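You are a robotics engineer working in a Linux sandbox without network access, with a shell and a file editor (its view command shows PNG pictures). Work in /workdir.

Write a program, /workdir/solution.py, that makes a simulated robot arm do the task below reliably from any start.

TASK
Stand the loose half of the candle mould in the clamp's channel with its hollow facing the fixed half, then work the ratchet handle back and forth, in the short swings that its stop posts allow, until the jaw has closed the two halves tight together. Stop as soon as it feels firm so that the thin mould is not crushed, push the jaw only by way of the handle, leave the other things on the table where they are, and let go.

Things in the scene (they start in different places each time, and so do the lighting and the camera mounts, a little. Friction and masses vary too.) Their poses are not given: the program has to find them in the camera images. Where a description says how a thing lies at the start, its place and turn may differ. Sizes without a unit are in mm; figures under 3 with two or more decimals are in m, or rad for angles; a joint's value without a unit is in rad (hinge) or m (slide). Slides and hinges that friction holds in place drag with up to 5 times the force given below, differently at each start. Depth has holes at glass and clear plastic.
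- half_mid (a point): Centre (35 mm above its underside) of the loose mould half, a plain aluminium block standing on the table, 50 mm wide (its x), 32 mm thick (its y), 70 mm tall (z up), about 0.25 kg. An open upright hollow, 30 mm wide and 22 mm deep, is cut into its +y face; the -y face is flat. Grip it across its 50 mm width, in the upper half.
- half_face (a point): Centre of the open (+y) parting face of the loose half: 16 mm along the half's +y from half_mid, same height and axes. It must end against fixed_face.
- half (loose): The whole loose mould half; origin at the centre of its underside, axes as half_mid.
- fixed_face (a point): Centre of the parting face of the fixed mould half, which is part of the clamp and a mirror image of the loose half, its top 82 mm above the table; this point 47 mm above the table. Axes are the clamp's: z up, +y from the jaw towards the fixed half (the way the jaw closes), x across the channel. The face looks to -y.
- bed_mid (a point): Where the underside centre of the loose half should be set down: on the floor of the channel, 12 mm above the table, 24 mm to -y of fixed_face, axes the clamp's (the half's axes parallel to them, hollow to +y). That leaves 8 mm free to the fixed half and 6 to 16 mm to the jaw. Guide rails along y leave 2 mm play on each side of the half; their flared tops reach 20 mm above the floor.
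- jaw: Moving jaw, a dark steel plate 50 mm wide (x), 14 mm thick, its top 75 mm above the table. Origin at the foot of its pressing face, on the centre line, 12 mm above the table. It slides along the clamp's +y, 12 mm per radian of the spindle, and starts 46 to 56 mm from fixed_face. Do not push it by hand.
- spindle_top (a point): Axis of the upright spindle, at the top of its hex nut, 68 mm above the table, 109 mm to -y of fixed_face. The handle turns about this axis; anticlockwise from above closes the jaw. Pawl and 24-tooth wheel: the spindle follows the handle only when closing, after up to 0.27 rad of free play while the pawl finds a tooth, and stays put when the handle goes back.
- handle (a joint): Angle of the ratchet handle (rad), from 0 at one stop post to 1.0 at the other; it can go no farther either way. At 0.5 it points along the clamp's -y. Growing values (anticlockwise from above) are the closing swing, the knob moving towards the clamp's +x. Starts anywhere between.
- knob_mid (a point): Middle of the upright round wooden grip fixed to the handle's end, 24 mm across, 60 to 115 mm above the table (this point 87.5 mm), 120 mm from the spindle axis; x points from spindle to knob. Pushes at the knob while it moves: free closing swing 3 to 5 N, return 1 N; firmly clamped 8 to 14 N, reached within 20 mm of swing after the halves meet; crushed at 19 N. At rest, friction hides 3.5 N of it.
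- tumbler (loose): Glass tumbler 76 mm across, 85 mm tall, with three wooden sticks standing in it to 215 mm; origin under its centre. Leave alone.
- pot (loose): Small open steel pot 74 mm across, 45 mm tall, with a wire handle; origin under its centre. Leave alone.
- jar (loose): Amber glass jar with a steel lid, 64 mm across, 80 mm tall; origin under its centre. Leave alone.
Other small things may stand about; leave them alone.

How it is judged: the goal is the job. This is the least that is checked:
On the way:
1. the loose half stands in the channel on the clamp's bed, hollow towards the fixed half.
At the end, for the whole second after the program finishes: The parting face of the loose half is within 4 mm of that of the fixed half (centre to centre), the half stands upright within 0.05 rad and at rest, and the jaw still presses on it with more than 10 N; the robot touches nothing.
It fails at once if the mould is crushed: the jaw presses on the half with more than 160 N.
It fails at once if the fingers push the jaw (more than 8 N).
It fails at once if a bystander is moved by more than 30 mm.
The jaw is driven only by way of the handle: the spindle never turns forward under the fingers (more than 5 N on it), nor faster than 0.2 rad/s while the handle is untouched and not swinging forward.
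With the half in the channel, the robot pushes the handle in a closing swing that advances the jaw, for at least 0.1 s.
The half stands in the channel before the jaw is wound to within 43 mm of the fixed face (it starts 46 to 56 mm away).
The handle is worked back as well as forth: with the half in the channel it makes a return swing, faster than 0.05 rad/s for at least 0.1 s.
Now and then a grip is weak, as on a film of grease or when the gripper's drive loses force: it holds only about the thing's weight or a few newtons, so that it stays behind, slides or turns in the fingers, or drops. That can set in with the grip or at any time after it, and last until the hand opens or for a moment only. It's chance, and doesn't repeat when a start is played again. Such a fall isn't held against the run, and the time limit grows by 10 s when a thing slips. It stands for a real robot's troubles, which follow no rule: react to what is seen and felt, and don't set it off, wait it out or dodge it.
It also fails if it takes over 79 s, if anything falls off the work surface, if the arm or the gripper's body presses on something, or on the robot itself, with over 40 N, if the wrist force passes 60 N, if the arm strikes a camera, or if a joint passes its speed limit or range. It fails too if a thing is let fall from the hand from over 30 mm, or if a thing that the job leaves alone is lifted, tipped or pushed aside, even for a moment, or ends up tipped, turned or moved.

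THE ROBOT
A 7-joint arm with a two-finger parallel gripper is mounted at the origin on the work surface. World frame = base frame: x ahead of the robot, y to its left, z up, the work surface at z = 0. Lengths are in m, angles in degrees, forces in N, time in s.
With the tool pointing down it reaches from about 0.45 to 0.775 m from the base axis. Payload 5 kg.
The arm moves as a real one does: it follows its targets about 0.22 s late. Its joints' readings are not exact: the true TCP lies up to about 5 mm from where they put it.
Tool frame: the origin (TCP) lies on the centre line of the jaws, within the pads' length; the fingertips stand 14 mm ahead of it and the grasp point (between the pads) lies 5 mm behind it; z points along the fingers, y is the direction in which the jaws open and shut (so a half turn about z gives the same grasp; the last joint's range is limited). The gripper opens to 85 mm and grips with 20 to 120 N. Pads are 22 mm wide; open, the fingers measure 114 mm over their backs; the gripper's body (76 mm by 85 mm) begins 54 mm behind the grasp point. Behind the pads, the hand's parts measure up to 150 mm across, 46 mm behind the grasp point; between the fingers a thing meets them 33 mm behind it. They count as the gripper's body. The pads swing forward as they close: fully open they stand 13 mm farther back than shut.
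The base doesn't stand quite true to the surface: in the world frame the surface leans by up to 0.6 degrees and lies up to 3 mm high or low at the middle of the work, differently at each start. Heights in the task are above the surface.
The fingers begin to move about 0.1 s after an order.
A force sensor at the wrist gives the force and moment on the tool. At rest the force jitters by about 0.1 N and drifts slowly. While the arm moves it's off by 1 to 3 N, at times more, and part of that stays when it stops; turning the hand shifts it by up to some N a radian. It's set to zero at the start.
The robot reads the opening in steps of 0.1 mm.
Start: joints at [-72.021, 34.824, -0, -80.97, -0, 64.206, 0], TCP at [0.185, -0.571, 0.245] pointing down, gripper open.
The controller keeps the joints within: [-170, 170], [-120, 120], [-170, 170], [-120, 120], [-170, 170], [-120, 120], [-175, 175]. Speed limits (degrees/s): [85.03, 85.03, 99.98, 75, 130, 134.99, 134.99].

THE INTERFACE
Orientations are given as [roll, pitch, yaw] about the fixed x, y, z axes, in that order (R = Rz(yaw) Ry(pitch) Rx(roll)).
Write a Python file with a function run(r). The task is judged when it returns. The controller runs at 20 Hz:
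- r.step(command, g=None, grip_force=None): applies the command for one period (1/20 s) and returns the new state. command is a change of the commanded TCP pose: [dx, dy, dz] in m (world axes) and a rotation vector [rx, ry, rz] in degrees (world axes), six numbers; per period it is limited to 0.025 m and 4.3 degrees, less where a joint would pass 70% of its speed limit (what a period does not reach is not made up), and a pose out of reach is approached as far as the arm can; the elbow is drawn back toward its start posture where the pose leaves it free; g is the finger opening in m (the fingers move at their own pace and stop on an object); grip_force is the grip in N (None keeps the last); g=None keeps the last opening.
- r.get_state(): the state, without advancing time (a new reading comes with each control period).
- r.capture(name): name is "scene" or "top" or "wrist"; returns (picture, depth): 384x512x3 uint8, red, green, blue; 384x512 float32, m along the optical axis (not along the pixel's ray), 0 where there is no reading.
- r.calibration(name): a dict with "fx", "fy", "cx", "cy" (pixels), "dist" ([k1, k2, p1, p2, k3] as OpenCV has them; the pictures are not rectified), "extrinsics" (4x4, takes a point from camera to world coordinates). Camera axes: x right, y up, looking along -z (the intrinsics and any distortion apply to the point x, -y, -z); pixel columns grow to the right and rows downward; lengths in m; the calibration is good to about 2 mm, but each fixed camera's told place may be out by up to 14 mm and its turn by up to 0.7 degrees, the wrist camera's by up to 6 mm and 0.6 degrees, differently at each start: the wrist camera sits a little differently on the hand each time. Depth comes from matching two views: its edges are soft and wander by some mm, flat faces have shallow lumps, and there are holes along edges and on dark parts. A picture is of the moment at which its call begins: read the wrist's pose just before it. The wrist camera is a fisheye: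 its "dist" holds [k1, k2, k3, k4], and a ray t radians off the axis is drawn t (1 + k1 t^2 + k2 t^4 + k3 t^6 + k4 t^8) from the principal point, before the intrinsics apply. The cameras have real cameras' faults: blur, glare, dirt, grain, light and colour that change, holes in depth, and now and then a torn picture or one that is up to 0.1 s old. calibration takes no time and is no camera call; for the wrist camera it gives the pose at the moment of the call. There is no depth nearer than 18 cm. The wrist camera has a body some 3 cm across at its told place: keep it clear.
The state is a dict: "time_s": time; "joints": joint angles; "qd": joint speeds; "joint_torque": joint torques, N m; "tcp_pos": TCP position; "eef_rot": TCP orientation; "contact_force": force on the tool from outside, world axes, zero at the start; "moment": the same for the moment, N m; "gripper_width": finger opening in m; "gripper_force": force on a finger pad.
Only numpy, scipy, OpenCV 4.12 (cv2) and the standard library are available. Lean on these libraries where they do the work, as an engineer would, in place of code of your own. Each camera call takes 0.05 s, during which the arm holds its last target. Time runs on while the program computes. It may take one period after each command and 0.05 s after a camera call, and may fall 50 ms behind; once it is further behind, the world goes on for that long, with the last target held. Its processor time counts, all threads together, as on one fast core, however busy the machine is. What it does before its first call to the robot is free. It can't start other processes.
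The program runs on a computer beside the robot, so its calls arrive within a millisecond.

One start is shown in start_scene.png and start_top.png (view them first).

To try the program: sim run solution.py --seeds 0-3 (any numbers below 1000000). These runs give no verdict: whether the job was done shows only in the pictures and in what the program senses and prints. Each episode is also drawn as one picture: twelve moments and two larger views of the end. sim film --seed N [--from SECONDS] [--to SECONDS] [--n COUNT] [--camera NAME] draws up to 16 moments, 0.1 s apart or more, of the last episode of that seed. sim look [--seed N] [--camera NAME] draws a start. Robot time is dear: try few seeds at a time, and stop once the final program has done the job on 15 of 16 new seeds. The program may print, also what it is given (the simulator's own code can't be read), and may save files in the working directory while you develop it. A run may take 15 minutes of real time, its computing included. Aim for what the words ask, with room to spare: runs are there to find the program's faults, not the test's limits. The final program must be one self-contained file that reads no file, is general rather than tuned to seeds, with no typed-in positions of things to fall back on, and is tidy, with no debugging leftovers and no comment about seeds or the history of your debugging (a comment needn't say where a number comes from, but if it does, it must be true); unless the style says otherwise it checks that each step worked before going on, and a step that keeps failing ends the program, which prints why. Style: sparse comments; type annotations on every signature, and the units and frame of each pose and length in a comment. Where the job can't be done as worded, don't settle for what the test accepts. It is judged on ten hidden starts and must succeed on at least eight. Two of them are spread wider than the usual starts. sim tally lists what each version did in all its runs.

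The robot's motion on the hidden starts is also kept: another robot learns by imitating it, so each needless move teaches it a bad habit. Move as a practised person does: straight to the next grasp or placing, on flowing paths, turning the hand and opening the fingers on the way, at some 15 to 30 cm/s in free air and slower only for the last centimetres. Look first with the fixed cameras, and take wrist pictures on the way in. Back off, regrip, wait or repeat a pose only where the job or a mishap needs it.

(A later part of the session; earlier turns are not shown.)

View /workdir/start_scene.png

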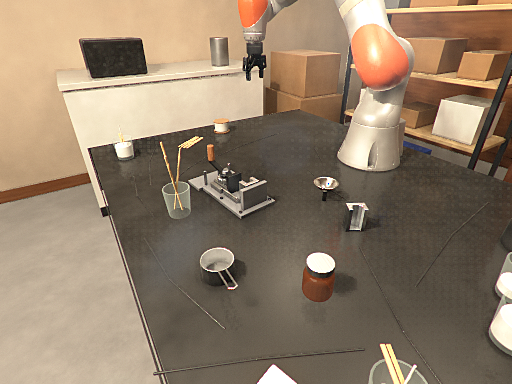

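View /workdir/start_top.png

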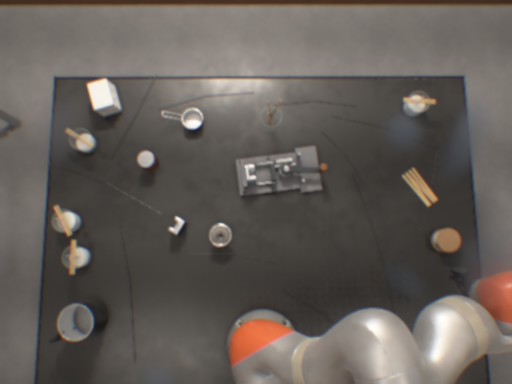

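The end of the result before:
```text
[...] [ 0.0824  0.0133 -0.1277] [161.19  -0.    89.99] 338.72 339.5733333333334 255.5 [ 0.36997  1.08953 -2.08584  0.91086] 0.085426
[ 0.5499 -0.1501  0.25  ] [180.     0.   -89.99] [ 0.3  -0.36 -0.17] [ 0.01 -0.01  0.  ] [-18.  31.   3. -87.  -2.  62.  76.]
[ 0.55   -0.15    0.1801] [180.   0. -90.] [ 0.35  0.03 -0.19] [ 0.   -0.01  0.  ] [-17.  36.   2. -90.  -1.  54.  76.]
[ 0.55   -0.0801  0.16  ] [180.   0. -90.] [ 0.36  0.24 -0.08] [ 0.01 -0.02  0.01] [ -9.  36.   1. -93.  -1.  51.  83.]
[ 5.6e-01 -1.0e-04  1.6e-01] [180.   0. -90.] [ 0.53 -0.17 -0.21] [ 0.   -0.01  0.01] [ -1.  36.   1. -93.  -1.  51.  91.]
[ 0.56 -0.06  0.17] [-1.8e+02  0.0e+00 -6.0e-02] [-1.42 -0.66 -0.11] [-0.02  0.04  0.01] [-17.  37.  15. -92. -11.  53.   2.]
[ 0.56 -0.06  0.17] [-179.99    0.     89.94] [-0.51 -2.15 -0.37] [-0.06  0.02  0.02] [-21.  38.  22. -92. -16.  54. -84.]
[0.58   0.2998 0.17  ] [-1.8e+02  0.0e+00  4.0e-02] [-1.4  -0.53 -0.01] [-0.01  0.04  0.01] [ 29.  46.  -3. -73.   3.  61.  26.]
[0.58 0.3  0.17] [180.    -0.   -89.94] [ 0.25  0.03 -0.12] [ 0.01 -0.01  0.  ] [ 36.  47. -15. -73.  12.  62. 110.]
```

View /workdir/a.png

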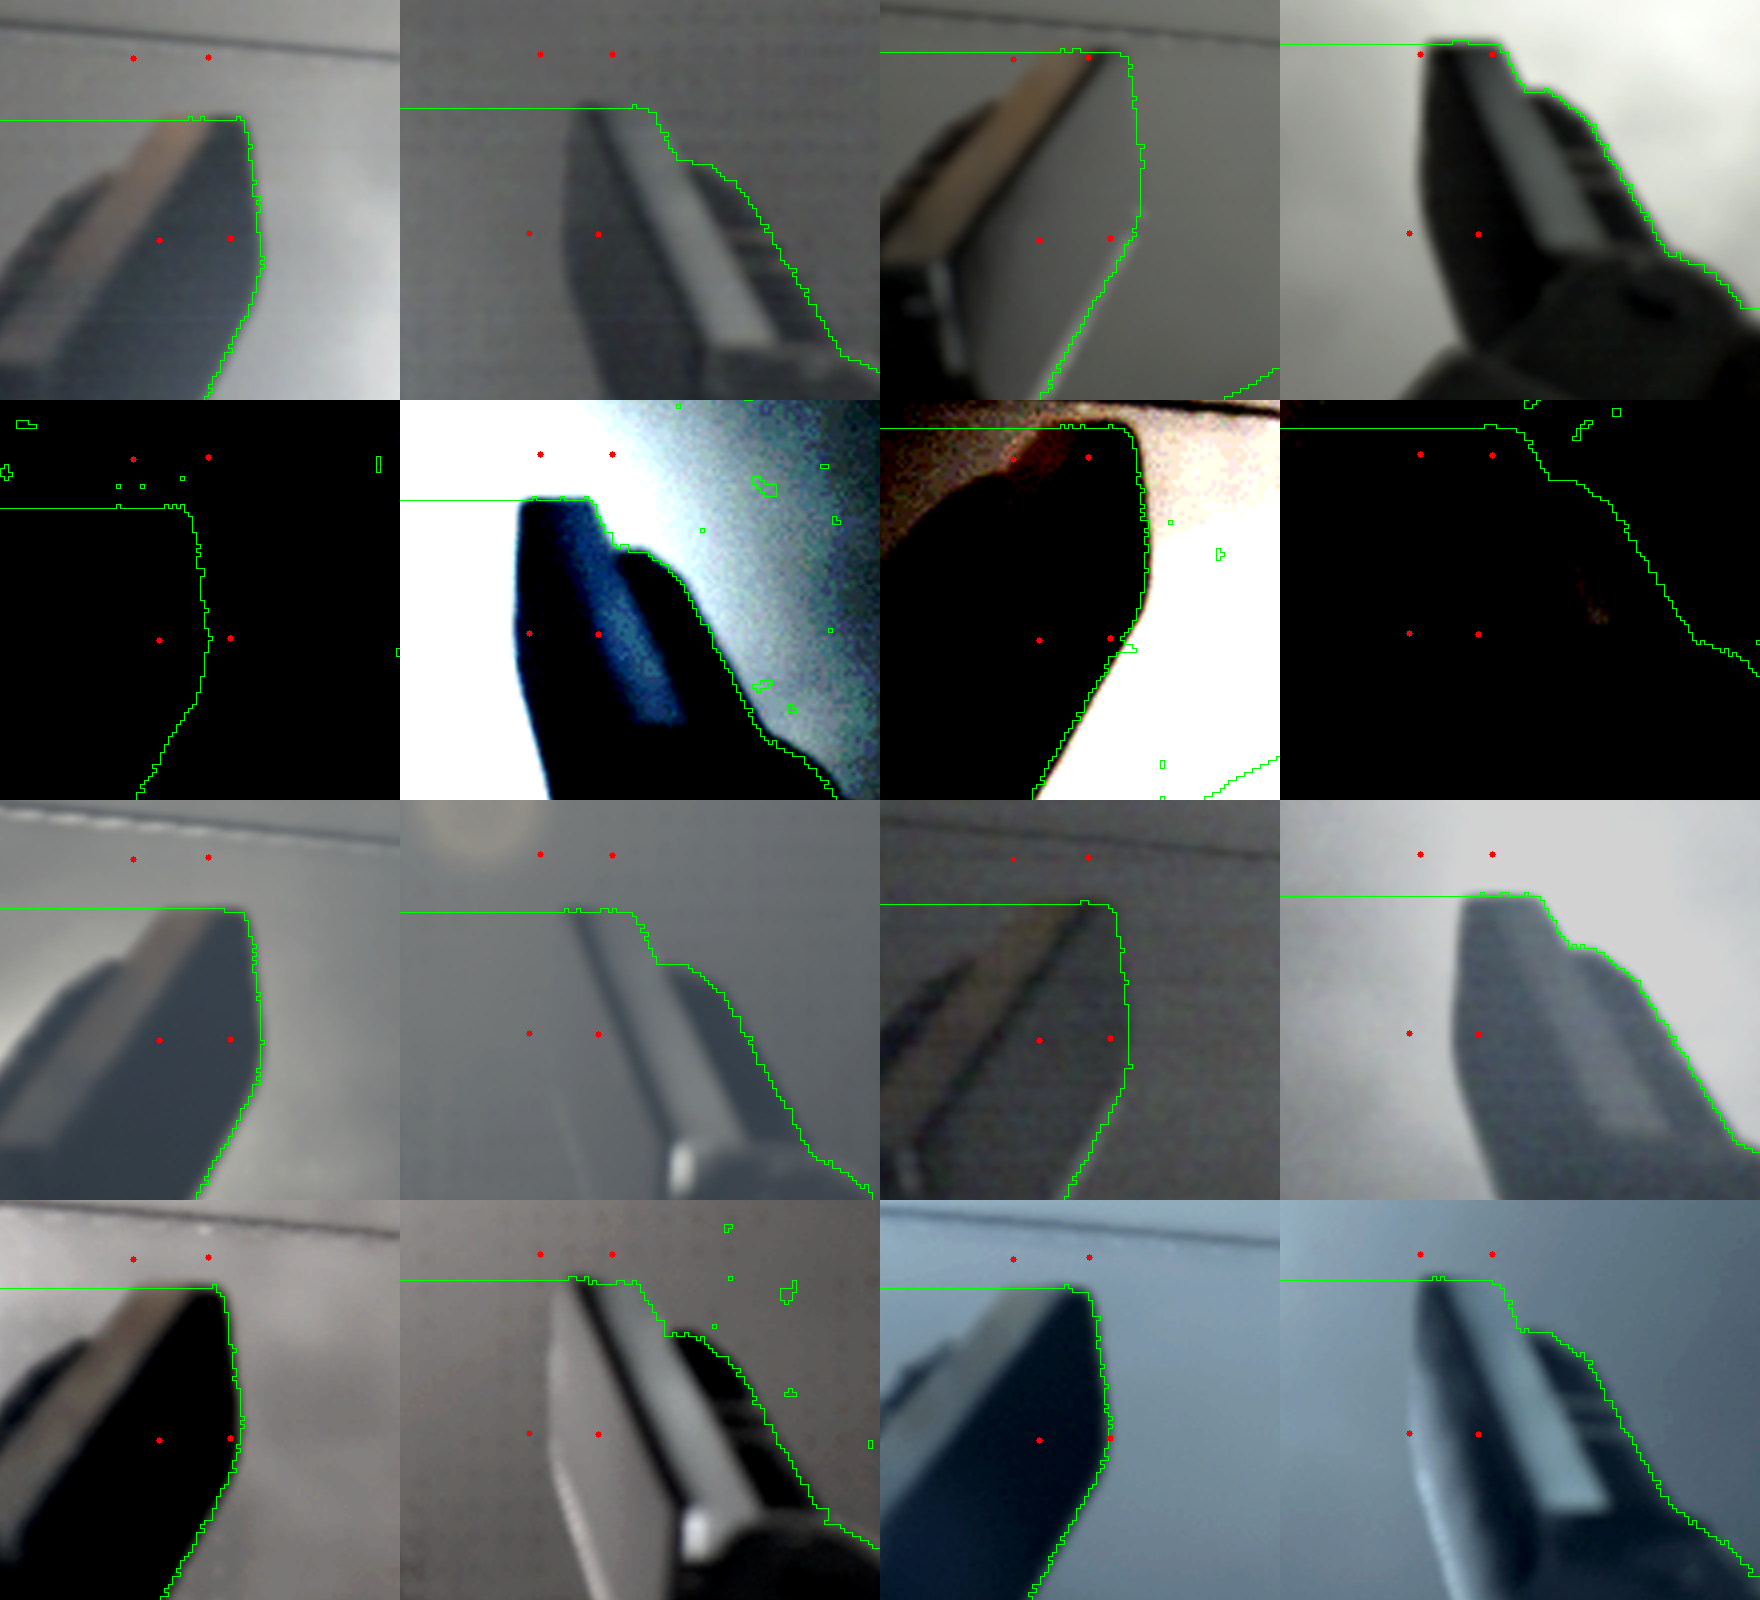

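```bash
cd /workdir; cat > p1.py <<'E'
"""Stand the loose mould half in the clamp and ratchet the jaw until it is firm.

Lengths are in m, angles in rad, forces in N and times in s. Poses are in the world (base)
frame unless a comment says otherwise. The clamp frame has its origin on the table under
the centre of the fixed parting face, with +y the way the jaw closes.
"""
from collections import deque
from collections.abc import Callable, Iterator
from dataclasses import dataclass
from typing import Any

import cv2
import numpy as np
from scipy.optimize import least_squares
from scipy.spatial.transform import Rotation

cv2.setNumThreads(1)

Array = np.ndarray
Shape = Callable[[Array], Array]  # points (n, 3) in a thing's frame -> signed distances, m

# Half frame, m.
HALF_SIZE = np.array([0.050, 0.032, 0.070])
# Clamp frame, m.
BED = np.array([0.0, -0.024, 0.012])
SPINDLE = np.array([0.0, -0.109, 0.0])
KNOB_ARM = 0.120
KNOB_WIDTH = 0.024
# Tool frame, m: the corners of the open fingertips that stand out in the wrist depth picture.
TIP_CORNERS = np.array([[0.011, -0.0427, 0.001], [0.011, 0.0502, 0.001]])

CELL = 0.004  # m, side of a height map cell
FIELD = (np.array([0.25, -0.55]), np.array([0.88, 0.60]))  # world xy corners searched, m


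class Failure(Exception):
    """A step that cannot be completed."""


def wrap(angle: float) -> float:
    return (angle + np.pi) % (2 * np.pi) - np.pi


def turn(yaw: float) -> Array:
    c, s = np.cos(yaw), np.sin(yaw)
    return np.array([[c, -s, 0.0], [s, c, 0.0], [0.0, 0.0, 1.0]])


# ---------------------------------------------------------------- shapes

def boxes(p: Array, spans: Array) -> Array:
    """Distance to a union of boxes, each given as x0, x1, y0, y1, z0, z1 in m."""
    x, y, z = (np.maximum(spans[:, 2 * i, None] - p[:, i], p[:, i] - spans[:, 2 * i + 1, None])
               for i in range(3))
    outside = np.sqrt(np.maximum(x, 0) ** 2 + np.maximum(y, 0) ** 2 + np.maximum(z, 0) ** 2)
    return (outside + np.minimum(np.maximum(np.maximum(x, y), z), 0)).min(axis=0)


def post(p: Array, x: float, y: float, radius: float, low: float, high: float) -> Array:
    """Distance to an upright cylinder, all in m."""
    return np.maximum(np.hypot(p[:, 0] - x, p[:, 1] - y) - radius,
                      np.maximum(low - p[:, 2], p[:, 2] - high))


# Half frame about its centre, m.
HALF_BLOCK = 1e-3 * np.array([[-25, 25, -16, 16, -35, 35]])
HALF_HOLLOW = 1e-3 * np.array([[-15, 15, -6, 99, -31, 99]])
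# Clamp frame, m: two base plates, back wall, two rails and the rack's guide.
CLAMP_BLOCKS = 1e-3 * np.array([
    [-65, 65, -153, 60, -99, 12], [-80, 80, -235, -153, -99, 12], [-45, 45, 32, 46, -99, 78],
    [27, 38, -71, 0, -99, 29], [-38, -27, -71, 0, -99, 29], [31, 43, -139, -79, -99, 28]])
JAW_BLOCK = 1e-3 * np.array([[-25, 25, -14, 0, -99, 75]])  # jaw's pressing face at y = 0
HANDLE_BAR = 1e-3 * np.array([[-9, 9, -120, 0, 52, 61]])  # spindle at the origin, mid swing


def half_shape(p: Array) -> Array:
    return np.maximum(boxes(p, HALF_BLOCK), -boxes(p, HALF_HOLLOW))


def clamp_shape(p: Array, gap: float = 0.051, handle: float | None = None) -> Array:
    """gap: jaw to fixed face, m; handle: its joint angle, rad, or None to leave it out."""
    q = p - SPINDLE
    parts = [boxes(p, CLAMP_BLOCKS), boxes(p + [0, gap, 0], JAW_BLOCK),
             half_shape((p - [0, 0.016, 0.047]) * [1, -1, 1]),
             post(q, 0, 0, 0.027, 0.040, 0.050), post(q, 0, 0, 0.019, 0.0, 0.061),
             post(q, 0, 0, 0.010, 0.0, 0.069),
             post(np.abs(q) * [1, 0, 0] + q * [0, 1, 1], 0.0465, -0.052, 0.0045, 0.0, 0.062)]
    if handle is not None:
        q = q @ turn(handle - 0.5)
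        parts += [boxes(q, HANDLE_BAR), post(q, 0, -KNOB_ARM, KNOB_WIDTH / 2, 0.052, 0.115)]
    return np.min(parts, axis=0)


class Template:
    """A thing's height map and the area that counts, at every 10 degrees of yaw."""

    def __init__(self, shape: Shape, reach: float, margin: float,
                 skip: Callable[[Array], Array] | None = None) -> None:
        """reach: half the map's side, m; margin: bare table expected around the thing, m."""
        self.cells = round(reach / CELL)
        fine = np.arange(-2 * self.cells, 2 * self.cells + 1) * CELL / 2
        grid = np.stack(np.meshgrid(fine, fine, [0.0], indexing="ij"), axis=-1).reshape(-1, 3)
        height = np.zeros(len(grid), np.float32)
        for z in np.arange(0.001, 0.09, 0.002):
            height[shape(grid + [0, 0, z]) <= 0] = z
        height = height.reshape(len(fine), -1)
        area = cv2.distanceTransform(np.uint8(height == 0), cv2.DIST_L2, 3) <= 2 * margin / CELL
        if skip:
            area &= ~skip(grid).reshape(area.shape)
        self.yaws = np.radians(np.arange(-180, 180, 10))
        self.maps = []
        for yaw in self.yaws:
            spin = cv2.getRotationMatrix2D((2 * self.cells,) * 2, np.degrees(yaw), 1)
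            h, w = (cv2.warpAffine(m, spin, m.shape)[::2, ::2]
                    for m in (cv2.GaussianBlur(height, (0, 0), 2), np.float32(area)))
            self.maps.append((np.ascontiguousarray(w), w * h, w * h * h))

    def match(self, points: Array, low: Array, high: Array, yaw: float = 0.0,
              spread: float = 4.0) -> tuple[Array, Array]:
        """Mismatch (0 is perfect, 1 a bare table) and best yaw for each origin on the grid
        between the world xy corners low and high."""
        size = np.round((high - low) / CELL).astype(int) + 2 * self.cells + 1
        index = np.round((points[:, :2] - low) / CELL).astype(int) + self.cells
        inside = ((index >= 0) & (index < size)).all(axis=1)
        height = np.full(size, -1.0, np.float32)
        np.maximum.at(height, tuple(index[inside].T), np.float32(points[inside, 2]))
        seen = np.float32(height > -1)
        height *= seen
        chosen = np.flatnonzero(np.abs(wrap(self.yaws - yaw)) <= spread)
        costs = []
        for i in chosen:
            hh, ht, tt = (cv2.matchTemplate(a, b, cv2.TM_CCORR)
                          for a, b in zip((height * height, height, seen), self.maps[i]))
            enough = 0.35 * self.maps[i][2].sum()
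            costs.append(np.where(tt > enough, (hh - 2 * ht) / np.maximum(tt, enough) + 1, 9))
        return np.min(costs, axis=0), self.yaws[chosen][np.argmin(costs, axis=0)]

    def best(self, points: Array, low: Array, high: Array, yaw: float = 0.0,
             spread: float = 4.0) -> tuple[float, Array]:
        """The least mismatch and its world x, y, yaw."""
        cost, yaws = self.match(points, low, high, yaw, spread)
        cell = np.unravel_index(cost.argmin(), cost.shape)
        return float(cost[cell]), np.append(low + CELL * np.array(cell), yaws[cell])


def handle_sweep(p: Array) -> Array:
    """Which clamp-frame points the handle may cover."""
    return np.abs(p[:, 0]) < 0.6 * (SPINDLE[1] - p[:, 1]) + 0.01 * (p[:, 1] < SPINDLE[1])


# ---------------------------------------------------------------- cameras

class Camera:
    def __init__(self, r: Any, name: str, stride: int) -> None:
        self.r, self.name, self.stride = r, name, stride
        cal = r.calibration(name)
        self.matrix = np.array([[cal["fx"], 0, cal["cx"]], [0, cal["fy"], cal["cy"]], [0, 0, 1]])
        self.dist = np.array(cal["dist"])
        pixels = np.stack(np.meshgrid(np.arange(0.0, 512, stride), np.arange(0.0, 384, stride)),
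                          axis=-1).reshape(-1, 1, 2)
        undistort = cv2.fisheye.undistortPoints if name == "wrist" else cv2.undistortPoints
        flat = undistort(pixels, self.matrix, self.dist).reshape(-1, 2)
        self.rays = np.c_[flat, np.ones(len(flat))] * [1, -1, -1]
        self.offset = np.zeros(3)  # true place less told place, camera frame, m

    def depth(self, frames: int = 1) -> Array:
        """Mean depth over the frames that have a reading, m; 0 where none has."""
        stack = np.array([self.r.capture(self.name)[1] for _ in range(frames)])
        return stack.sum(axis=0) / np.maximum((stack > 0).sum(axis=0), 1)

    def cloud(self, frames: int = 1) -> Array:
        """World points, m."""
        pose = self.r.calibration(self.name)["extrinsics"]
        depth = self.depth(frames)[::self.stride, ::self.stride].ravel()
        seen = depth > 0
        return (self.rays[seen] * depth[seen, None] + self.offset) @ pose[:3, :3].T + pose[:3, 3]

    def calibrate_on_fingertips(self) -> None:
        """Find the wrist camera's true place from the outline of the open fingers, which are
        too near to have depth."""
        state, pose = self.r.get_state(), self.r.calibration(self.name)["extrinsics"]
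        hand = Rotation.from_euler("xyz", state["eef_rot"], degrees=True)
        corners = (hand.apply(TIP_CORNERS) + state["tcp_pos"] - pose[:3, 3]) @ pose[:3, :3]

        def project(offset: Array) -> Array:
            points = ((corners - offset) * [1, -1, -1])[None]
            return cv2.fisheye.projectPoints(points, np.zeros(3), np.zeros(3), self.matrix,
                                             self.dist)[0][0]

        hole = np.float32(self.depth(2) == 0)
        v, u = np.mgrid[-12:13, -12:13]
        found = []
        for (col, row), slant in zip(np.round(project(np.zeros(3))).astype(int), (0.11, 0.5)):
            corner = np.float32(np.clip(slant * v - u + 0.5, 0, 1) * np.clip(v + 0.5, 0, 1))
            cost = cv2.matchTemplate(hole[row - 42:row + 43, col - 42:col + 43], corner,
                                     cv2.TM_SQDIFF)
            least, _, at, _ = cv2.minMaxLoc(cost)
            if least > 0.2 * corner.size:
                return
            near = cost < least + 6
            at = np.average(np.argwhere(near), axis=0, weights=least + 6 - cost[near])[::-1]
            found.append(at + [col - 30, row - 30])
        self.offset = least_squares(lambda x: np.append((project(x) - found).ravel(), x / 0.004),
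                                    np.zeros(3), x_scale=1e-3).x


def level(points: Array) -> tuple[Array, Array]:
    """The points over the table with z as height above it, and its plane z = (x, y, 1) . k."""
    points = points[((points[:, :2] > FIELD[0] - 0.1) & (points[:, :2] < FIELD[1] + 0.1))
                    .all(axis=1) & (points[:, 2] > -0.06)]
    if len(points) < 500:
        return points[:0], np.zeros(3)
    some = points[::len(points) // 500 // 4 + 1]
    rows = np.c_[some[:, :2], np.ones(len(some))]
    plane = np.array([0, 0, np.percentile(some[:, 2], 30)])
    for band in (0.012, 0.008, 0.005, 0.003):
        near = np.abs(some[:, 2] - rows @ plane) < band
        plane = np.linalg.lstsq(rows[near], some[near, 2], rcond=None)[0]
    return points - np.outer(points[:, :2] @ plane[:2] + plane[2], [0, 0, 1]), plane


def local(points: Array, pose: Array) -> Array:
    """Levelled world points in the frame that stands on the table at x, y, yaw."""
    return (points - [pose[0], pose[1], 0]) @ turn(pose[2])


def fit(distance: Callable[[Array, Array], Array], points: Array, start: Array,
        scale: Array, count: int) -> tuple[Array, float]:
    """Parameters that put the points on a surface, and the share of points that lie on it."""
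    points = points[np.linspace(0, len(points) - 1, min(count, len(points))).astype(int)]
    result = least_squares(
        lambda x: np.append(distance(points, start + x * scale), 1e-4 * x) * 1e3,
        np.zeros(len(start)), loss="cauchy", f_scale=1.5, max_nfev=12, ftol=1e-3)
    return start + result.x * scale, float(np.mean(np.abs(result.fun) < 2.5))


def handle_angle(p: Array) -> float | None:
    """The handle's joint angle, rad, from clamp-frame points."""
    q = p - SPINDLE
    radius, angle = np.hypot(q[:, 0], q[:, 1]), np.arctan2(q[:, 0], -q[:, 1])
    bar = (q[:, 2] > 0.045) & (radius > 0.035) & (radius < 0.135) & (np.abs(angle) < 0.64)
    return float(np.median(angle[bar])) + 0.5 if bar.sum() > 15 else None


def fit_clamp(points: Array, start: Array) -> tuple[Array, float]:
    """Refine world x, y, yaw, gap and handle angle."""
    p = local(points, start)
    near = (np.abs(p[:, 0]) < 0.09) & (p[:, 1] > -0.25) & (p[:, 1] < 0.07)
    raised = p[:, 2] > 0.016
    floor = (p[:, 2] > 0.006) & (np.abs(p[:, 0]) < 0.05) & (np.arange(len(p)) % 3 == 0)
    return fit(lambda q, x: clamp_shape(local(q, x), x[3], x[4]), points[near & (raised | floor)],
               start, np.array([1e-3, 1e-3, 1e-2, 1e-3, 1e-2]), 1500)


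def fit_half(points: Array, start: Array) -> tuple[Array, float]:
    """Refine the world x, y, yaw of a standing half."""
    p = local(points, start)
    near = (np.abs(p[:, :2]) < HALF_SIZE[:2] / 2 + 0.01).all(axis=1) & (p[:, 2] > 0.008)
    return fit(lambda q, x: half_shape(local(q, x) - [0, 0, 0.035]), points[near], start,
               np.array([1e-3, 1e-3, 3e-2]), 1200)
E
cat > t1.py <<'E'
from p1 import *
import pickle,time
class Fake:
    def __init__(s,o): s.o=o;s.i=0
    def get_state(s): return s.o['state']
    def calibration(s,n): return s.o[n][0][0]
    def capture(s,n): s.i+=1;return s.o[n][s.i%len(s.o[n])][1:]
CT=Template(clamp_shape,.26,.012,handle_sweep);HT=Template(lambda p:half_shape(p-[0,0,.035]),.052,.018)
if __name__=='__main__':
  for s in range(8):
    r=Fake(pickle.load(open(f'd/s{s}.pkl','rb')))
    w=Camera(r,'wrist',2);w.calibrate_on_fingertips();print(s,'off',(w.offset*1e3).round(1))
    if s==0: off=w.offset
    for n in ('top','scene'):
        c=Camera(r,n,1);t=time.process_time();P,k=level(c.cloud(2));t1=time.process_time()
        a=CT.best(P,*FIELD);t2=time.process_time()
        cost,y=HT.match(P,*FIELD);t3=time.process_time();L=[]
        for _ in range(3):
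            i=np.unravel_index(cost.argmin(),cost.shape);L.append((round(float(cost[i]),2),*(FIELD[0]+CELL*np.array(i)).round(3).tolist(),round(np.degrees(y[i]))));cost[max(i[0]-10,0):i[0]+11,max(i[1]-10,0):i[1]+11]=9
        print('  ',n,round(a[0],2),a[1].round(3),handle_angle(local(P,a[1])),L,np.diff([t,t1,t2,t3]).round(3))
  o=pickle.load(open('d/w0.pkl','rb'))
  for use in (0,1):
   for i,x in enumerate(o):
    w=Camera(Fake({'wrist':[x[1:]]}),'wrist',2);w.offset=off*use
    t=time.process_time();P,k=level(w.cloud());t1=time.process_time()
    if i<6:
        g=np.array([.54,-.08]);c,p=CT.best(P,g-.04,g+.04,-.2,.2);t2=time.process_time();p,q=fit_clamp(P,np.r_[p,.051,handle_angle(local(P,p)) or .2])
    else:
        g=np.array([.58,.33]);c,p=HT.best(P,g-.04,g+.04);t2=time.process_time();p,q=fit_half(P,p)
    print(i,round(c,2),(p*1e3).round(1),round(q,2),round((k@[p[0],p[1],1])*1e3,1),np.diff([t,t1,t2,time.process_time()]).round(3))
E
OMP_NUM_THREADS=1 python3 t1.py
```

```text
0 off [-3.8  5.9 -0.3]
   top 0.16 [ 0.534 -0.082 -0.175] 0.00779628552118905 [(0.35, 0.582, 0.334, 90), (0.44, 0.818, 0.158, 120), (0.53, 0.55, -0.266, -90)] [0.019 0.14  0.047]
   scene 0.35 [ 0.526 -0.082 -0.175] -0.018982143561065756 [(0.42, 0.51, -0.274, 80), (0.43, 0.782, 0.098, -180), (0.45, 0.786, 0.17, -160)] [0.017 0.14  0.046]
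1 off [2.1 5.  1. ]
   top 0.11 [0.434 0.11  0.175] 0.37595529206734213 [(0.17, 0.382, 0.39, 10), (0.44, 0.738, 0.25, -30), (0.44, 0.854, -0.074, -110)] [0.016 0.134 0.046]
   scene 0.26 [0.454 0.094 0.175] 0.37594823350002426 [(0.44, 0.53, -0.078, -120), (0.48, 0.75, 0.21, 150), (0.5, 0.778, 0.274, 140)] [0.014 0.121 0.044]
2 off [-2.9  6.2  2.9]
   top 0.1 [ 0.634  0.054 -0.175] 0.42812755949549236 [(0.22, 0.43, 0.19, -150), (0.33, 0.874, -0.038, -130), (0.43, 0.81, 0.238, 70)] [0.015 0.13  0.047]
   scene 0.33 [ 0.614  0.054 -0.175] 0.4603757195121085 [(0.36, 0.518, -0.106, 70), (0.37, 0.626, -0.142, -110), (0.43, 0.73, 0.21, 130)] [0.015 0.129 0.047]
3 off [-2.2  2.5 -1.8]
   top 0.16 [0.438 0.018 0.   ] 1.0339633060218736 [(0.23, 0.338, 0.29, -60), (0.41, 0.77, 0.186, -90), (0.44, 0.818, 0.198, 130)] [0.016 0.13  0.048]
   scene 0.32 [0.446 0.038 0.   ] 1.01803412012019 [(0.34, 0.818, 0.502, -140), (0.47, 0.766, 0.186, -90), (0.49, 0.81, 0.19, 90)] [0.016 0.137 0.048]
4 off [-2.1 -0.1  4.9]
   top 0.12 [ 0.606  0.13  -0.175] 0.8922049443680888 [(0.23, 0.466, 0.186, -20), (0.39, 0.754, 0.226, -50), (0.41, 0.882, -0.022, -50)] [0.017 0.131 0.047]
   scene 0.36 [ 0.614  0.13  -0.175] 0.9195987658736791 [(0.29, 0.53, -0.046, -120), (0.42, 0.754, 0.194, 150), (0.48, 0.782, 0.258, 130)] [0.016 0.129 0.047]
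5 off [-6.  -2.2 -4.5]
   top 0.12 [ 0.618 -0.07  -0.175] 0.34187289421065636 [(0.39, 0.538, 0.33, 150), (0.47, 0.75, 0.25, -90), (0.47, 0.782, 0.202, 90)] [0.017 0.131 0.045]
   scene 0.31 [ 0.63  -0.07  -0.175] 0.4266786289565781 [(0.38, 0.67, 0.562, -170), (0.42, 0.662, -0.262, -100), (0.43, 0.742, 0.162, 150)] [0.016 0.129 0.045]
6 off [-3.8  3.7 -3.2]
   top 0.14 [0.522 0.098 0.   ] 0.02613970484293726 [(0.25, 0.53, 0.286, -80), (0.4, 0.758, 0.194, -50), (0.45, 0.882, -0.15, 150)] [0.016 0.13  0.044]
   scene 0.31 [0.538 0.106 0.   ] 0.046728150256313994 [(0.4, 0.762, 0.178, 150), (0.42, 0.574, -0.086, -90), (0.49, 0.786, 0.242, 140)] [0.014 0.116 0.041]
7 off [-0.3  2.8 -0.2]
   top 0.16 [ 0.498 -0.066 -0.175] 0.20877283737499835 [(0.32, 0.838, -0.01, -110), (0.35, 0.506, 0.298, 20), (0.46, 0.75, 0.158, -60)] [0.014 0.119 0.043]
   scene 0.27 [ 0.486 -0.054 -0.175] 0.22408058091021676 [(0.42, 0.758, 0.126, -180), (0.47, 0.758, 0.194, 150), (0.49, 0.506, -0.242, -90)] [0.015 0.12  0.043]
0 0.26 [ 532.1  -82.1 -247.1   55.3  141.2] 0.92 4.4 [0.004 0.009 0.026]
1 0.25 [ 531.8  -82.  -245.8   55.1  137.8] 0.92 4.4 [0.004 0.008 0.026]
2 0.17 [ 531.5  -82.  -239.    54.8  247.2] 0.92 4.1 [0.004 0.008 0.025]
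3 0.18 [ 531.3  -81.8 -224.6   51.4  200. ] 0.95 3.8 [0.004 0.008 0.02 ]
4 0.29 [ 530.5  -88.8 -242.5   54.3  119.3] 0.91 4.3 [0.004 0.008 0.026]
5 0.25 [ 538.6  -90.1 -247.1   55.   112.3] 0.97 4.8 [0.004 0.008 0.026]
6 0.45 [ 573.2  333.3 1572.7] 0.98 7.3 [0.004 0.028 0.004]
7 0.45 [ 573.3  339.8 1558.9] 0.98 6.8 [0.004 0.028 0.005]
0 0.26 [ 535.9  -87.5 -244.1   55.3  138.9] 0.91 2.3 [0.004 0.008 0.022]
1 0.24 [ 535.2  -87.4 -242.5   55.   135.6] 0.92 2.2 [0.004 0.008 0.025]
2 0.18 [ 536.   -87.5 -242.6   55.4  222.3] 0.92 2.0 [0.004 0.007 0.029]
3 0.17 [ 535.4  -87.2 -230.3   51.7  200. ] 0.95 1.6 [0.004 0.008 0.025]
4 0.29 [ 536.   -85.  -242.1   54.3  127.8] 0.92 2.1 [0.004 0.008 0.032]
5 0.24 [ 534.1  -84.5 -244.5   55.   117.4] 0.97 2.6 [0.005 0.008 0.029]
6 0.52 [ 578.7  337.2 1572.7] 0.99 5.1 [0.004 0.028 0.005]
7 0.39 [ 577.1  334.4 1559.2] 0.98 4.6 [0.004 0.028 0.005]
```

```bash
cd /workdir; sed -i 's/\[\[0.011, -0.0427, 0.001\], \[0.011, 0.0502, 0.001\]\]/[[0.0095, -0.0427, 0.0], [0.0095, 0.0502, 0.0]]/' p1.py
python3 - <<'E'
s=open('p1.py').read()
s=s[:s.index('def fit_half')]
s+='''def find_standing_half(points: Array, near: Array, radius: float) -> tuple[Array, float] | None:
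    """World x, y, yaw and fit quality of a standing half within radius (m) of the world xy near."""
    points = points[(np.abs(points[:, :2] - near) < radius + 0.04).all(axis=1)]
    top = points[np.abs(points[:, 2] - 0.068) < 0.007, :2]
    if len(top) < 30:
        return None
    cells = tuple(((top - top.min(axis=0)) / 0.005).astype(int).T)
    mask = np.zeros(np.max(cells, axis=1) + 1, np.uint8)
    mask[cells] = 1
    labels = cv2.connectedComponents(cv2.dilate(mask, np.ones((2, 2))))[1][cells]
    best = None
    for label in np.unique(labels):
        centre, sides, angle = cv2.minAreaRect(np.float32(top[labels == label]))
        if (not 0.040 < max(sides) < 0.068 or not 0.020 < min(sides) < 0.048
                or np.linalg.norm(centre - near) > radius):
            continue
        yaw = np.radians(angle + 90 * (sides[0] < sides[1]))
        p = local(points, np.append(centre, yaw))
        own = points[(np.abs(p[:, :2]) < HALF_SIZE[:2] / 2 + 0.008).all(axis=1) & (p[:, 2] > 0.008)]
        for flip in (0, np.pi):
            found = fit(lambda q, x: half_shape(local(q, x) - [0, 0, 0.035]), own,
                        np.append(centre, yaw + flip), np.array([1e-3, 1e-3, 3e-2]), 1000)
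            if best is None or found[1] > best[1]:
                best = found
    return best
'''
open('p1.py','w').write(s)
E
cat > p2.py <<'E'


# ---------------------------------------------------------------- motion

DT = 0.05
FAST, TURN_RATE = 0.27, np.radians(68)  # m/s, rad/s
BLEND = np.hanning(11)[1:-1] / np.hanning(11).sum()
# A hand pose is the TCP's world x, y, z (m) and the yaw of the tool's x (rad), pointing down.
Goal = Array | Callable[[], Array]


class Arm:
    """Moves a lead pose along straight legs; the command is its moving average, so that
    successive legs blend into one another."""

    def __init__(self, r: Any) -> None:
        self.r = r
        self.state = r.get_state()
        self.sent = np.append(self.state["tcp_pos"], np.radians(self.state["eef_rot"][2]))
        self.trail = deque([self.sent] * len(BLEND), maxlen=len(BLEND))
        self.opening, self.grip = 0.085, 40.0
        self.watcher: Iterator[None] = iter(())
        self.periods = 1

    @property
    def lead(self) -> Array:
        return self.trail[-1]

    @property
    def pose(self) -> Array:
        yaw = self.sent[3] + wrap(np.radians(self.state["eef_rot"][2]) - self.sent[3])
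        return np.append(self.state["tcp_pos"], yaw)

    def send(self, target: Array) -> None:
        step = target - self.sent
        step = step / max(1, np.linalg.norm(step[:3]) / 0.021, abs(step[3]) / np.radians(4.2))
        self.sent = self.sent + step
        self.state = self.r.step([*step[:3], 0, 0, np.degrees(step[3])], self.opening, self.grip)

    def tick(self, lead: Array) -> None:
        self.trail.append(lead)
        self.send(BLEND @ np.array(self.trail))
        next(self.watcher, None)

    def glide(self, goal: Goal, speed: float = FAST,
              until: Callable[[], bool] = lambda: False) -> bool:
        """Lead to the goal at speed (m/s); True if `until` ended the leg early."""
        while not until():
            way = (goal() if callable(goal) else goal) - self.lead
            steps = max(np.linalg.norm(way[:3]) / speed, abs(way[3]) / TURN_RATE) / DT
            self.tick(self.lead + way / max(steps, 1))
            if steps <= 1:
                return False
        return True

    def wait(self, limit: float, until: Callable[[], bool] = lambda: False) -> bool:
        for _ in range(round(limit / DT)):
            if until():
                return True
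            self.tick(self.lead)
        return until()

    def arrived(self, tolerance: float = 0.001) -> bool:
        off = self.pose - self.lead
        return np.linalg.norm(off[:3]) < tolerance and abs(off[3]) < 0.02

    def jump(self, target: Array) -> None:
        self.trail.extend([target] * len(BLEND))
        self.send(target)


class Job:
    def __init__(self, r):
        self.CT=Template(clamp_shape,.26,.012,handle_sweep);self.HT=Template(lambda p:half_shape(p-[0,0,.035]),.052,.018)
        self.r=r
        self.arm=Arm(r)
        self.wrist=Camera(r,'wrist',2);self.top=Camera(r,'top',1);self.scene=Camera(r,'scene',1)

    def go(self):
        arm=self.arm;r=self.r
        self.wrist.calibrate_on_fingertips();print('off',self.wrist.offset*1e3)
        top,_=level(self.top.cloud(2));scene,_=level(self.scene.cloud(1))
        c,cl=self.CT.best(top,*FIELD)
        cost,yaws=self.HT.match(top,*FIELD);L=[]
        for _ in range(6):
            i=np.unravel_index(cost.argmin(),cost.shape);xy=FIELD[0]+CELL*np.array(i)
            z=scene[(np.linalg.norm(scene[:,:2]-xy,axis=1)<.045)&(scene[:,2]>.02),2]
            h=np.percentile(z,90) if len(z)>10 else 0
            L.append((cost[i]+min(abs(h-.068)/.03,.6),cost[i],h,*xy,yaws[i]));cost[max(i[0]-10,0):i[0]+11,max(i[1]-10,0):i[1]+11]=9
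        L=np.array(sorted(L));print(cl,'\n',L[:3].round(3))
        half=L[0,3:].copy();cl=np.r_[cl,.051,.5];zs={}
        CF=[];HF=[]
        def watch_clamp(n=99):
            while True:
                P,k=level(self.wrist.cloud());t=r.get_state()
                if len(P):
                    c,p=self.CT.best(P,cl[:2]-.04,cl[:2]+.04,cl[2],.2)
                    if c<.6:
                        yield
                        a=handle_angle(local(P,p))
                        p,q=fit_clamp(P,np.r_[p,.051,.5 if a is None else a]);CF.append(np.r_[p,k@[p[0],p[1],1]]);print('clamp',round(t['time_s'],2),t['tcp_pos'].round(3),round(c,2),(CF[-1]*1e3).round(1),round(q,2),a)
                yield;yield
        def watch_half():
            while True:
                P,k=level(self.wrist.cloud());t=r.get_state()
                f=find_standing_half(P,half[:2],.05) if len(P) else None
                if f:
                    p=f[0];HF.append(np.r_[p,k@[p[0],p[1],1]]);print('half',round(t['time_s'],2),t['tcp_pos'].round(3),(HF[-1]*1e3).round(1),round(f[1],2))
                    half[:]=p
                yield;yield
        opts=[]
        for g in half[2]+np.pi/2+np.pi*np.arange(-3,3):
            for p in g+wrap(cl[2]-half[2])+2*np.pi*np.arange(-1,2):
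                if abs(g-np.arctan2(half[1],half[0]))<2.7 and abs(p-np.arctan2(cl[1],cl[0]))<2.4: opts.append((.5*abs(g-arm.lead[3])+abs(p-g),g,p))
        _,g,p=min(opts);print('yaws',np.degrees([g,p]))
        def at_half(z):
            return np.r_[half[:2]+turn(half[2])[:2,1]*-.003,z,g+wrap(2*(half[2]+np.pi/2-g))/2]
        s=arm.lead;over=cl[:2]+turn(cl[2])[:2,1]*-.06
        d1=np.linalg.norm(over-s[:2]);d2=np.linalg.norm(over-half[:2])
        tgt=np.r_[over,.245,s[3]+(g-s[3])*d1/(d1+d2)]
        arm.glide(tgt,until=lambda:np.linalg.norm(arm.pose[:2]-over)<.22)
        arm.watcher=watch_clamp()
        arm.glide(tgt)
        arm.glide(lambda:at_half(.21),until=lambda:np.linalg.norm(arm.pose[:2]-half[:2])<.12)
        cl[:]=np.median(CF,axis=0)[:5];zc=np.median(CF,axis=0)[5];print('CL',cl,zc)
        arm.watcher=watch_half()
        arm.glide(lambda:at_half(.21))
        arm.glide(lambda:at_half(.11),.15)
        arm.watcher=iter(())
        zh=np.median(HF,axis=0)[3]
        arm.opening=.074
        arm.glide(lambda:at_half(zh+.048),.12)
        arm.wait(1,lambda:arm.arrived(.002))
        arm.opening=.0;arm.grip=50
        arm.wait(.8)
        print('grip',arm.state['gripper_width'],arm.state['gripper_force'])
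        arm.glide(at_half(.16),.2)
        def at_clamp(z):
            return np.r_[cl[:2]+turn(cl[2])[:2,1]*(-.024-.003),zc+z,p+wrap(2*(cl[2]+np.pi/2-p))/2]
        arm.watcher=watch_clamp()
        arm.glide(at_clamp(.165))
        arm.wait(1)
        arm.watcher=iter(())
        arm.glide(at_clamp(.10),.1)
        f0=arm.state['contact_force'][2]
        arm.glide(at_clamp(.052),.03,lambda:arm.state['contact_force'][2]>f0+5) or arm.wait(.6,lambda:arm.state['contact_force'][2]>f0+5)
        print('down',arm.pose-at_clamp(.06))
        arm.jump(arm.pose)
        arm.opening=.07;arm.wait(.4)
        arm.glide(at_clamp(.165),.2)
        sp=cl[:2]+turn(cl[2])[:2,1]*-.109
        def knob(a,z=.095):
            return np.r_[sp+turn(cl[2]+a-.5)[:2,1]*-.12,zc+z,at_clamp(0)[3]+a-.5]
        r.capture('wrist')
        arm.opening=.055
        a=cl[4]
        arm.glide(knob(a,.165));arm.glide(knob(a),.12);arm.wait(1,lambda:arm.arrived(.002))
        arm.opening=0;arm.grip=25;arm.wait(.9)
        print('knob',arm.state['gripper_width'],arm.state['gripper_force'],arm.state['time_s'])
        for k in range(4):
            while a>.07: a-=.03;arm.jump(knob(a))
            arm.wait(.4)
            print('stroke',arm.state['time_s'])
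            tang=lambda:arm.state['contact_force']@-turn(cl[2]+a-.5)[:,0]
            while a<.92 and tang()<11: a+=.012;arm.jump(knob(a))
            if tang()>=11: break
            arm.wait(.4)
        arm.wait(.8)
        arm.opening=.055;arm.wait(.5);arm.glide(knob(a,.18),.2);arm.wait(.8)
        np.save('d/last_cl.npy',np.r_[cl,zc])


def run(r):
    Job(r).go()
E
cat > tail.py <<'E'


_run=run
def run(r):
    import pickle,time
    np.set_printoptions(suppress=True,linewidth=200,precision=4)
    class P:
        def __init__(s): s.log=[];s.caps=[];s.s0=None
        def get_state(s): return r.get_state()
        def calibration(s,n): return r.calibration(n)
        def capture(s,n):
            st=r.get_state();c=r.calibration(n);x=r.capture(n);s.caps.append((n,st,c,*x));return x
        def step(s,c,g=None,grip_force=None):
            st=r.step(c,g,grip_force);s.log.append((list(c),g,st));return st
    p=P()
    try: _run(p)
    finally:
        name=f'd/log{int(time.time()*10)%10**7}.pkl';print(name)
        pickle.dump((p.log,p.caps),open(name,'wb'))
E
cat p1.py p2.py tail.py > dev.py; sim run dev.py --seeds 0-0
```

```text
seed 0: stopped at 14.86 s: the force at the wrist passed 60 N (14.86 s, 0.22 s of it while the program computed)
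  peaks (forces smoothed over 0.04 s; joint_speed as a share of its limit): {'wrist_N': 64.55, 'joint_speed': 0.31}
  printed:
    Traceback (most recent call last):
      File "/workdir/dev.py", line 469, in run
        try: _run(p)
             ~~~~^^^
      File "/workdir/dev.py", line 453, in run
        Job(r).go()
        ~~~~~~~~~^^
      File "/workdir/dev.py", line 427, in go
        arm.jump(arm.pose)
        ~~~~~~~~^^^^^^^^^^
      File "/workdir/dev.py", line 348, in jump
        self.send(target)
        ~~~~~~~~~^^^^^^^^
      File "/workdir/dev.py", line 317, in send
        self.state = self.r.step([*step[:3], 0, 0, np.degrees(step[3])], self.opening, self.grip)
                     ~~~~~~~~~~~^^^^^^^^^^^^^^^^^^^^^^^^^^^^^^^^^^^^^^^^^^^^^^^^^^^^^^^^^^^^^^^^^
      File "/workdir/dev.py", line 467, in step
        st=r.step(c,g,grip_force);s.log.append((list(c),g,st));return st
    Over: ended
    
    During handling of the above exception, another exception occurred:
    
    Traceback (most recent call last):
      File "/workdir/dev.py", line 472, in run
        pickle.dump((p.log,p.caps),open(name,'wb'))
        ~~~~~~~~~~~^^^^^^^^^^^^^^^^^^^^^^^^^^^^^^^^
    OSError: [Errno 27] File too large
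    off [-3.8353  4.1397  0.4905]
    [ 0.542  -0.086  -0.3491] 
     [[ 0.278  0.205  0.07   0.582  0.338  1.571]
     [ 1.1    0.5    0.039  0.814  0.17   2.269]
     [ 1.142  0.542  0.039  0.546 -0.274 -1.745]]
    yaws [   0. -110.]
    clamp 2.22 [ 0.41  -0.286  0.245] 0.26 [ 534.8  -85.3 -244.1   55.1  128.2    5.7] 0.91 0.06155903384386385
    clamp 2.42 [ 0.437 -0.251  0.245] 0.23 [ 534.6  -85.3 -239.4   55.2  117.2    5.4] 0.92 0.054797151271192224
    clamp 2.62 [ 0.463 -0.218  0.245] 0.23 [ 534.9  -85.2 -244.2   55.   126.7    5.1] 0.91 0.055732770068618154
    clamp 2.82 [ 0.488 -0.187  0.245] 0.25 [ 534.9  -84.9 -244.3   55.3  129.5    4.8] 0.92 0.02077351260612309
    clamp 3.02 [ 0.509 -0.156  0.245] 0.25 [ 535.2  -85.1 -247.    55.1  127.     4.5] 0.92 0.023377687204386377
    clamp 3.22 [ 0.522 -0.123  0.243] 0.24 [ 535.1  -84.9 -248.    54.9  131.7    4.1] 0.89 0.33677163711153474
    clamp 3.42 [ 0.529 -0.085  0.241] 0.24 [ 535.2  -84.9 -242.5   54.5  123.4    3.8] 0.9 0.008190352879077323
    clamp 3.62 [ 0.535 -0.046  0.238] 0.23 [ 535.4  -84.4 -243.8   54.4  129.3    3.4] 0.89 -0.00466984377404811
    clamp 3.82 [ 0.54  -0.006  0.235] 0.24 [ 535.4  -84.4 -241.4   54.2  106.9    3. ] 0.91 -0.0021308277715069712
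    clamp 4.02 [0.545 0.034 0.232] 0.25 [ 535.7  -84.2 -244.1   54.2  500.     2.6] 0.91 None
    clamp 4.22 [0.551 0.074 0.229] 0.26 [ 535.3  -83.8 -238.4   54.7  500.     2.1] 0.94 None
    clamp 4.42 [0.556 0.114 0.226] 0.25 [ 535.6  -83.7 -236.1   54.2  500.     1.6] 0.94 None
    clamp 4.62 [0.561 0.154 0.223] 0.2 [ 534.8  -83.1 -247.7   51.   500.     1.1] 0.97 None
    clamp 4.82 [0.567 0.194 0.221] 0.46 [ 540.9  -69.8 -237.3   51.   500.     0.8] 0.88 None
    CL [ 0.5352 -0.0847 -0.244   0.0546  0.1294] 0.0036034949737628686
    half 5.12 [0.575 0.255 0.216] [ 577.6  337.6 1567.3    7.2] 0.98
    half 5.27 [0.578 0.279 0.214] [ 577.6  337.1 1590.1    6.9] 0.98
    half 5.42 [0.581 0.304 0.212] [ 577.8  336.9 1584.6    6.6] 0.98
    half 5.57 [0.583 0.322 0.206] [ 578.   337.1 1574.     6.5] 1.0
    half 5.72 [0.584 0.333 0.196] [ 578.   337.3 1565.8    6.3] 0.98
    half 5.87 [0.584 0.337 0.183] [ 578.2  336.7 1562.6    6.2] 0.98
    half 6.02 [0.583 0.337 0.168] [ 577.9  336.9 1563.4    6.2] 0.99
    half 6.17 [0.583 0.338 0.153] [ 577.8  336.1 1562.3    6.2] 0.99
    grip 0.049368 53.2934233546257
    clamp 10.17 [0.558 0.141 0.164] 0.49 [ 503.8  -61.8 -252.    51.   500.     1. ] 0.89 None
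    clamp 10.37 [0.554 0.104 0.164] 0.21 [ 532.1  -83.6 -234.    51.   500.     1.5] 0.96 None
    clamp 10.57 [0.55  0.064 0.165] 0.18 [ 535.7  -85.  -236.4   51.   500.     2. ] 0.97 None
    clamp 10.77 [0.545 0.024 0.166] 0.21 [ 535.1  -85.1 -243.5   51.   500.     2.5] 0.95 None
    clamp 10.97 [ 0.54  -0.016  0.167] 0.41 [ 535.3  -85.6 -231.5   54.4  500.     2.8] 0.94 None
    clamp 11.17 [ 0.536 -0.056  0.167] 0.26 [ 535.2  -86.1 -237.2   55.3  500.     3.1] 0.88 None
    clamp 11.37 [ 0.531 -0.089  0.168] 0.48 [ 535.3  -86.2 -239.7   55.1  500.     3.2] 0.87 None
    clamp 11.57 [ 0.529 -0.106  0.168] 0.59 [ 544.2  -58.2 -273.8   46.9  388.6    3.6] 0.52 0.3350129069448536
    clamp 11.92 [ 0.529 -0.111  0.168] 0.59 [ 534.8  -86.3 -240.9   54.7  137.8    3.3] 0.87 0.013901577965863221
    down [-0.     -0.0001 -0.0001 -0.    ]
    d/log2204829.pkl
seed 0 drawn, picture: /workdir/pics/film_11_0.png
1 run
```

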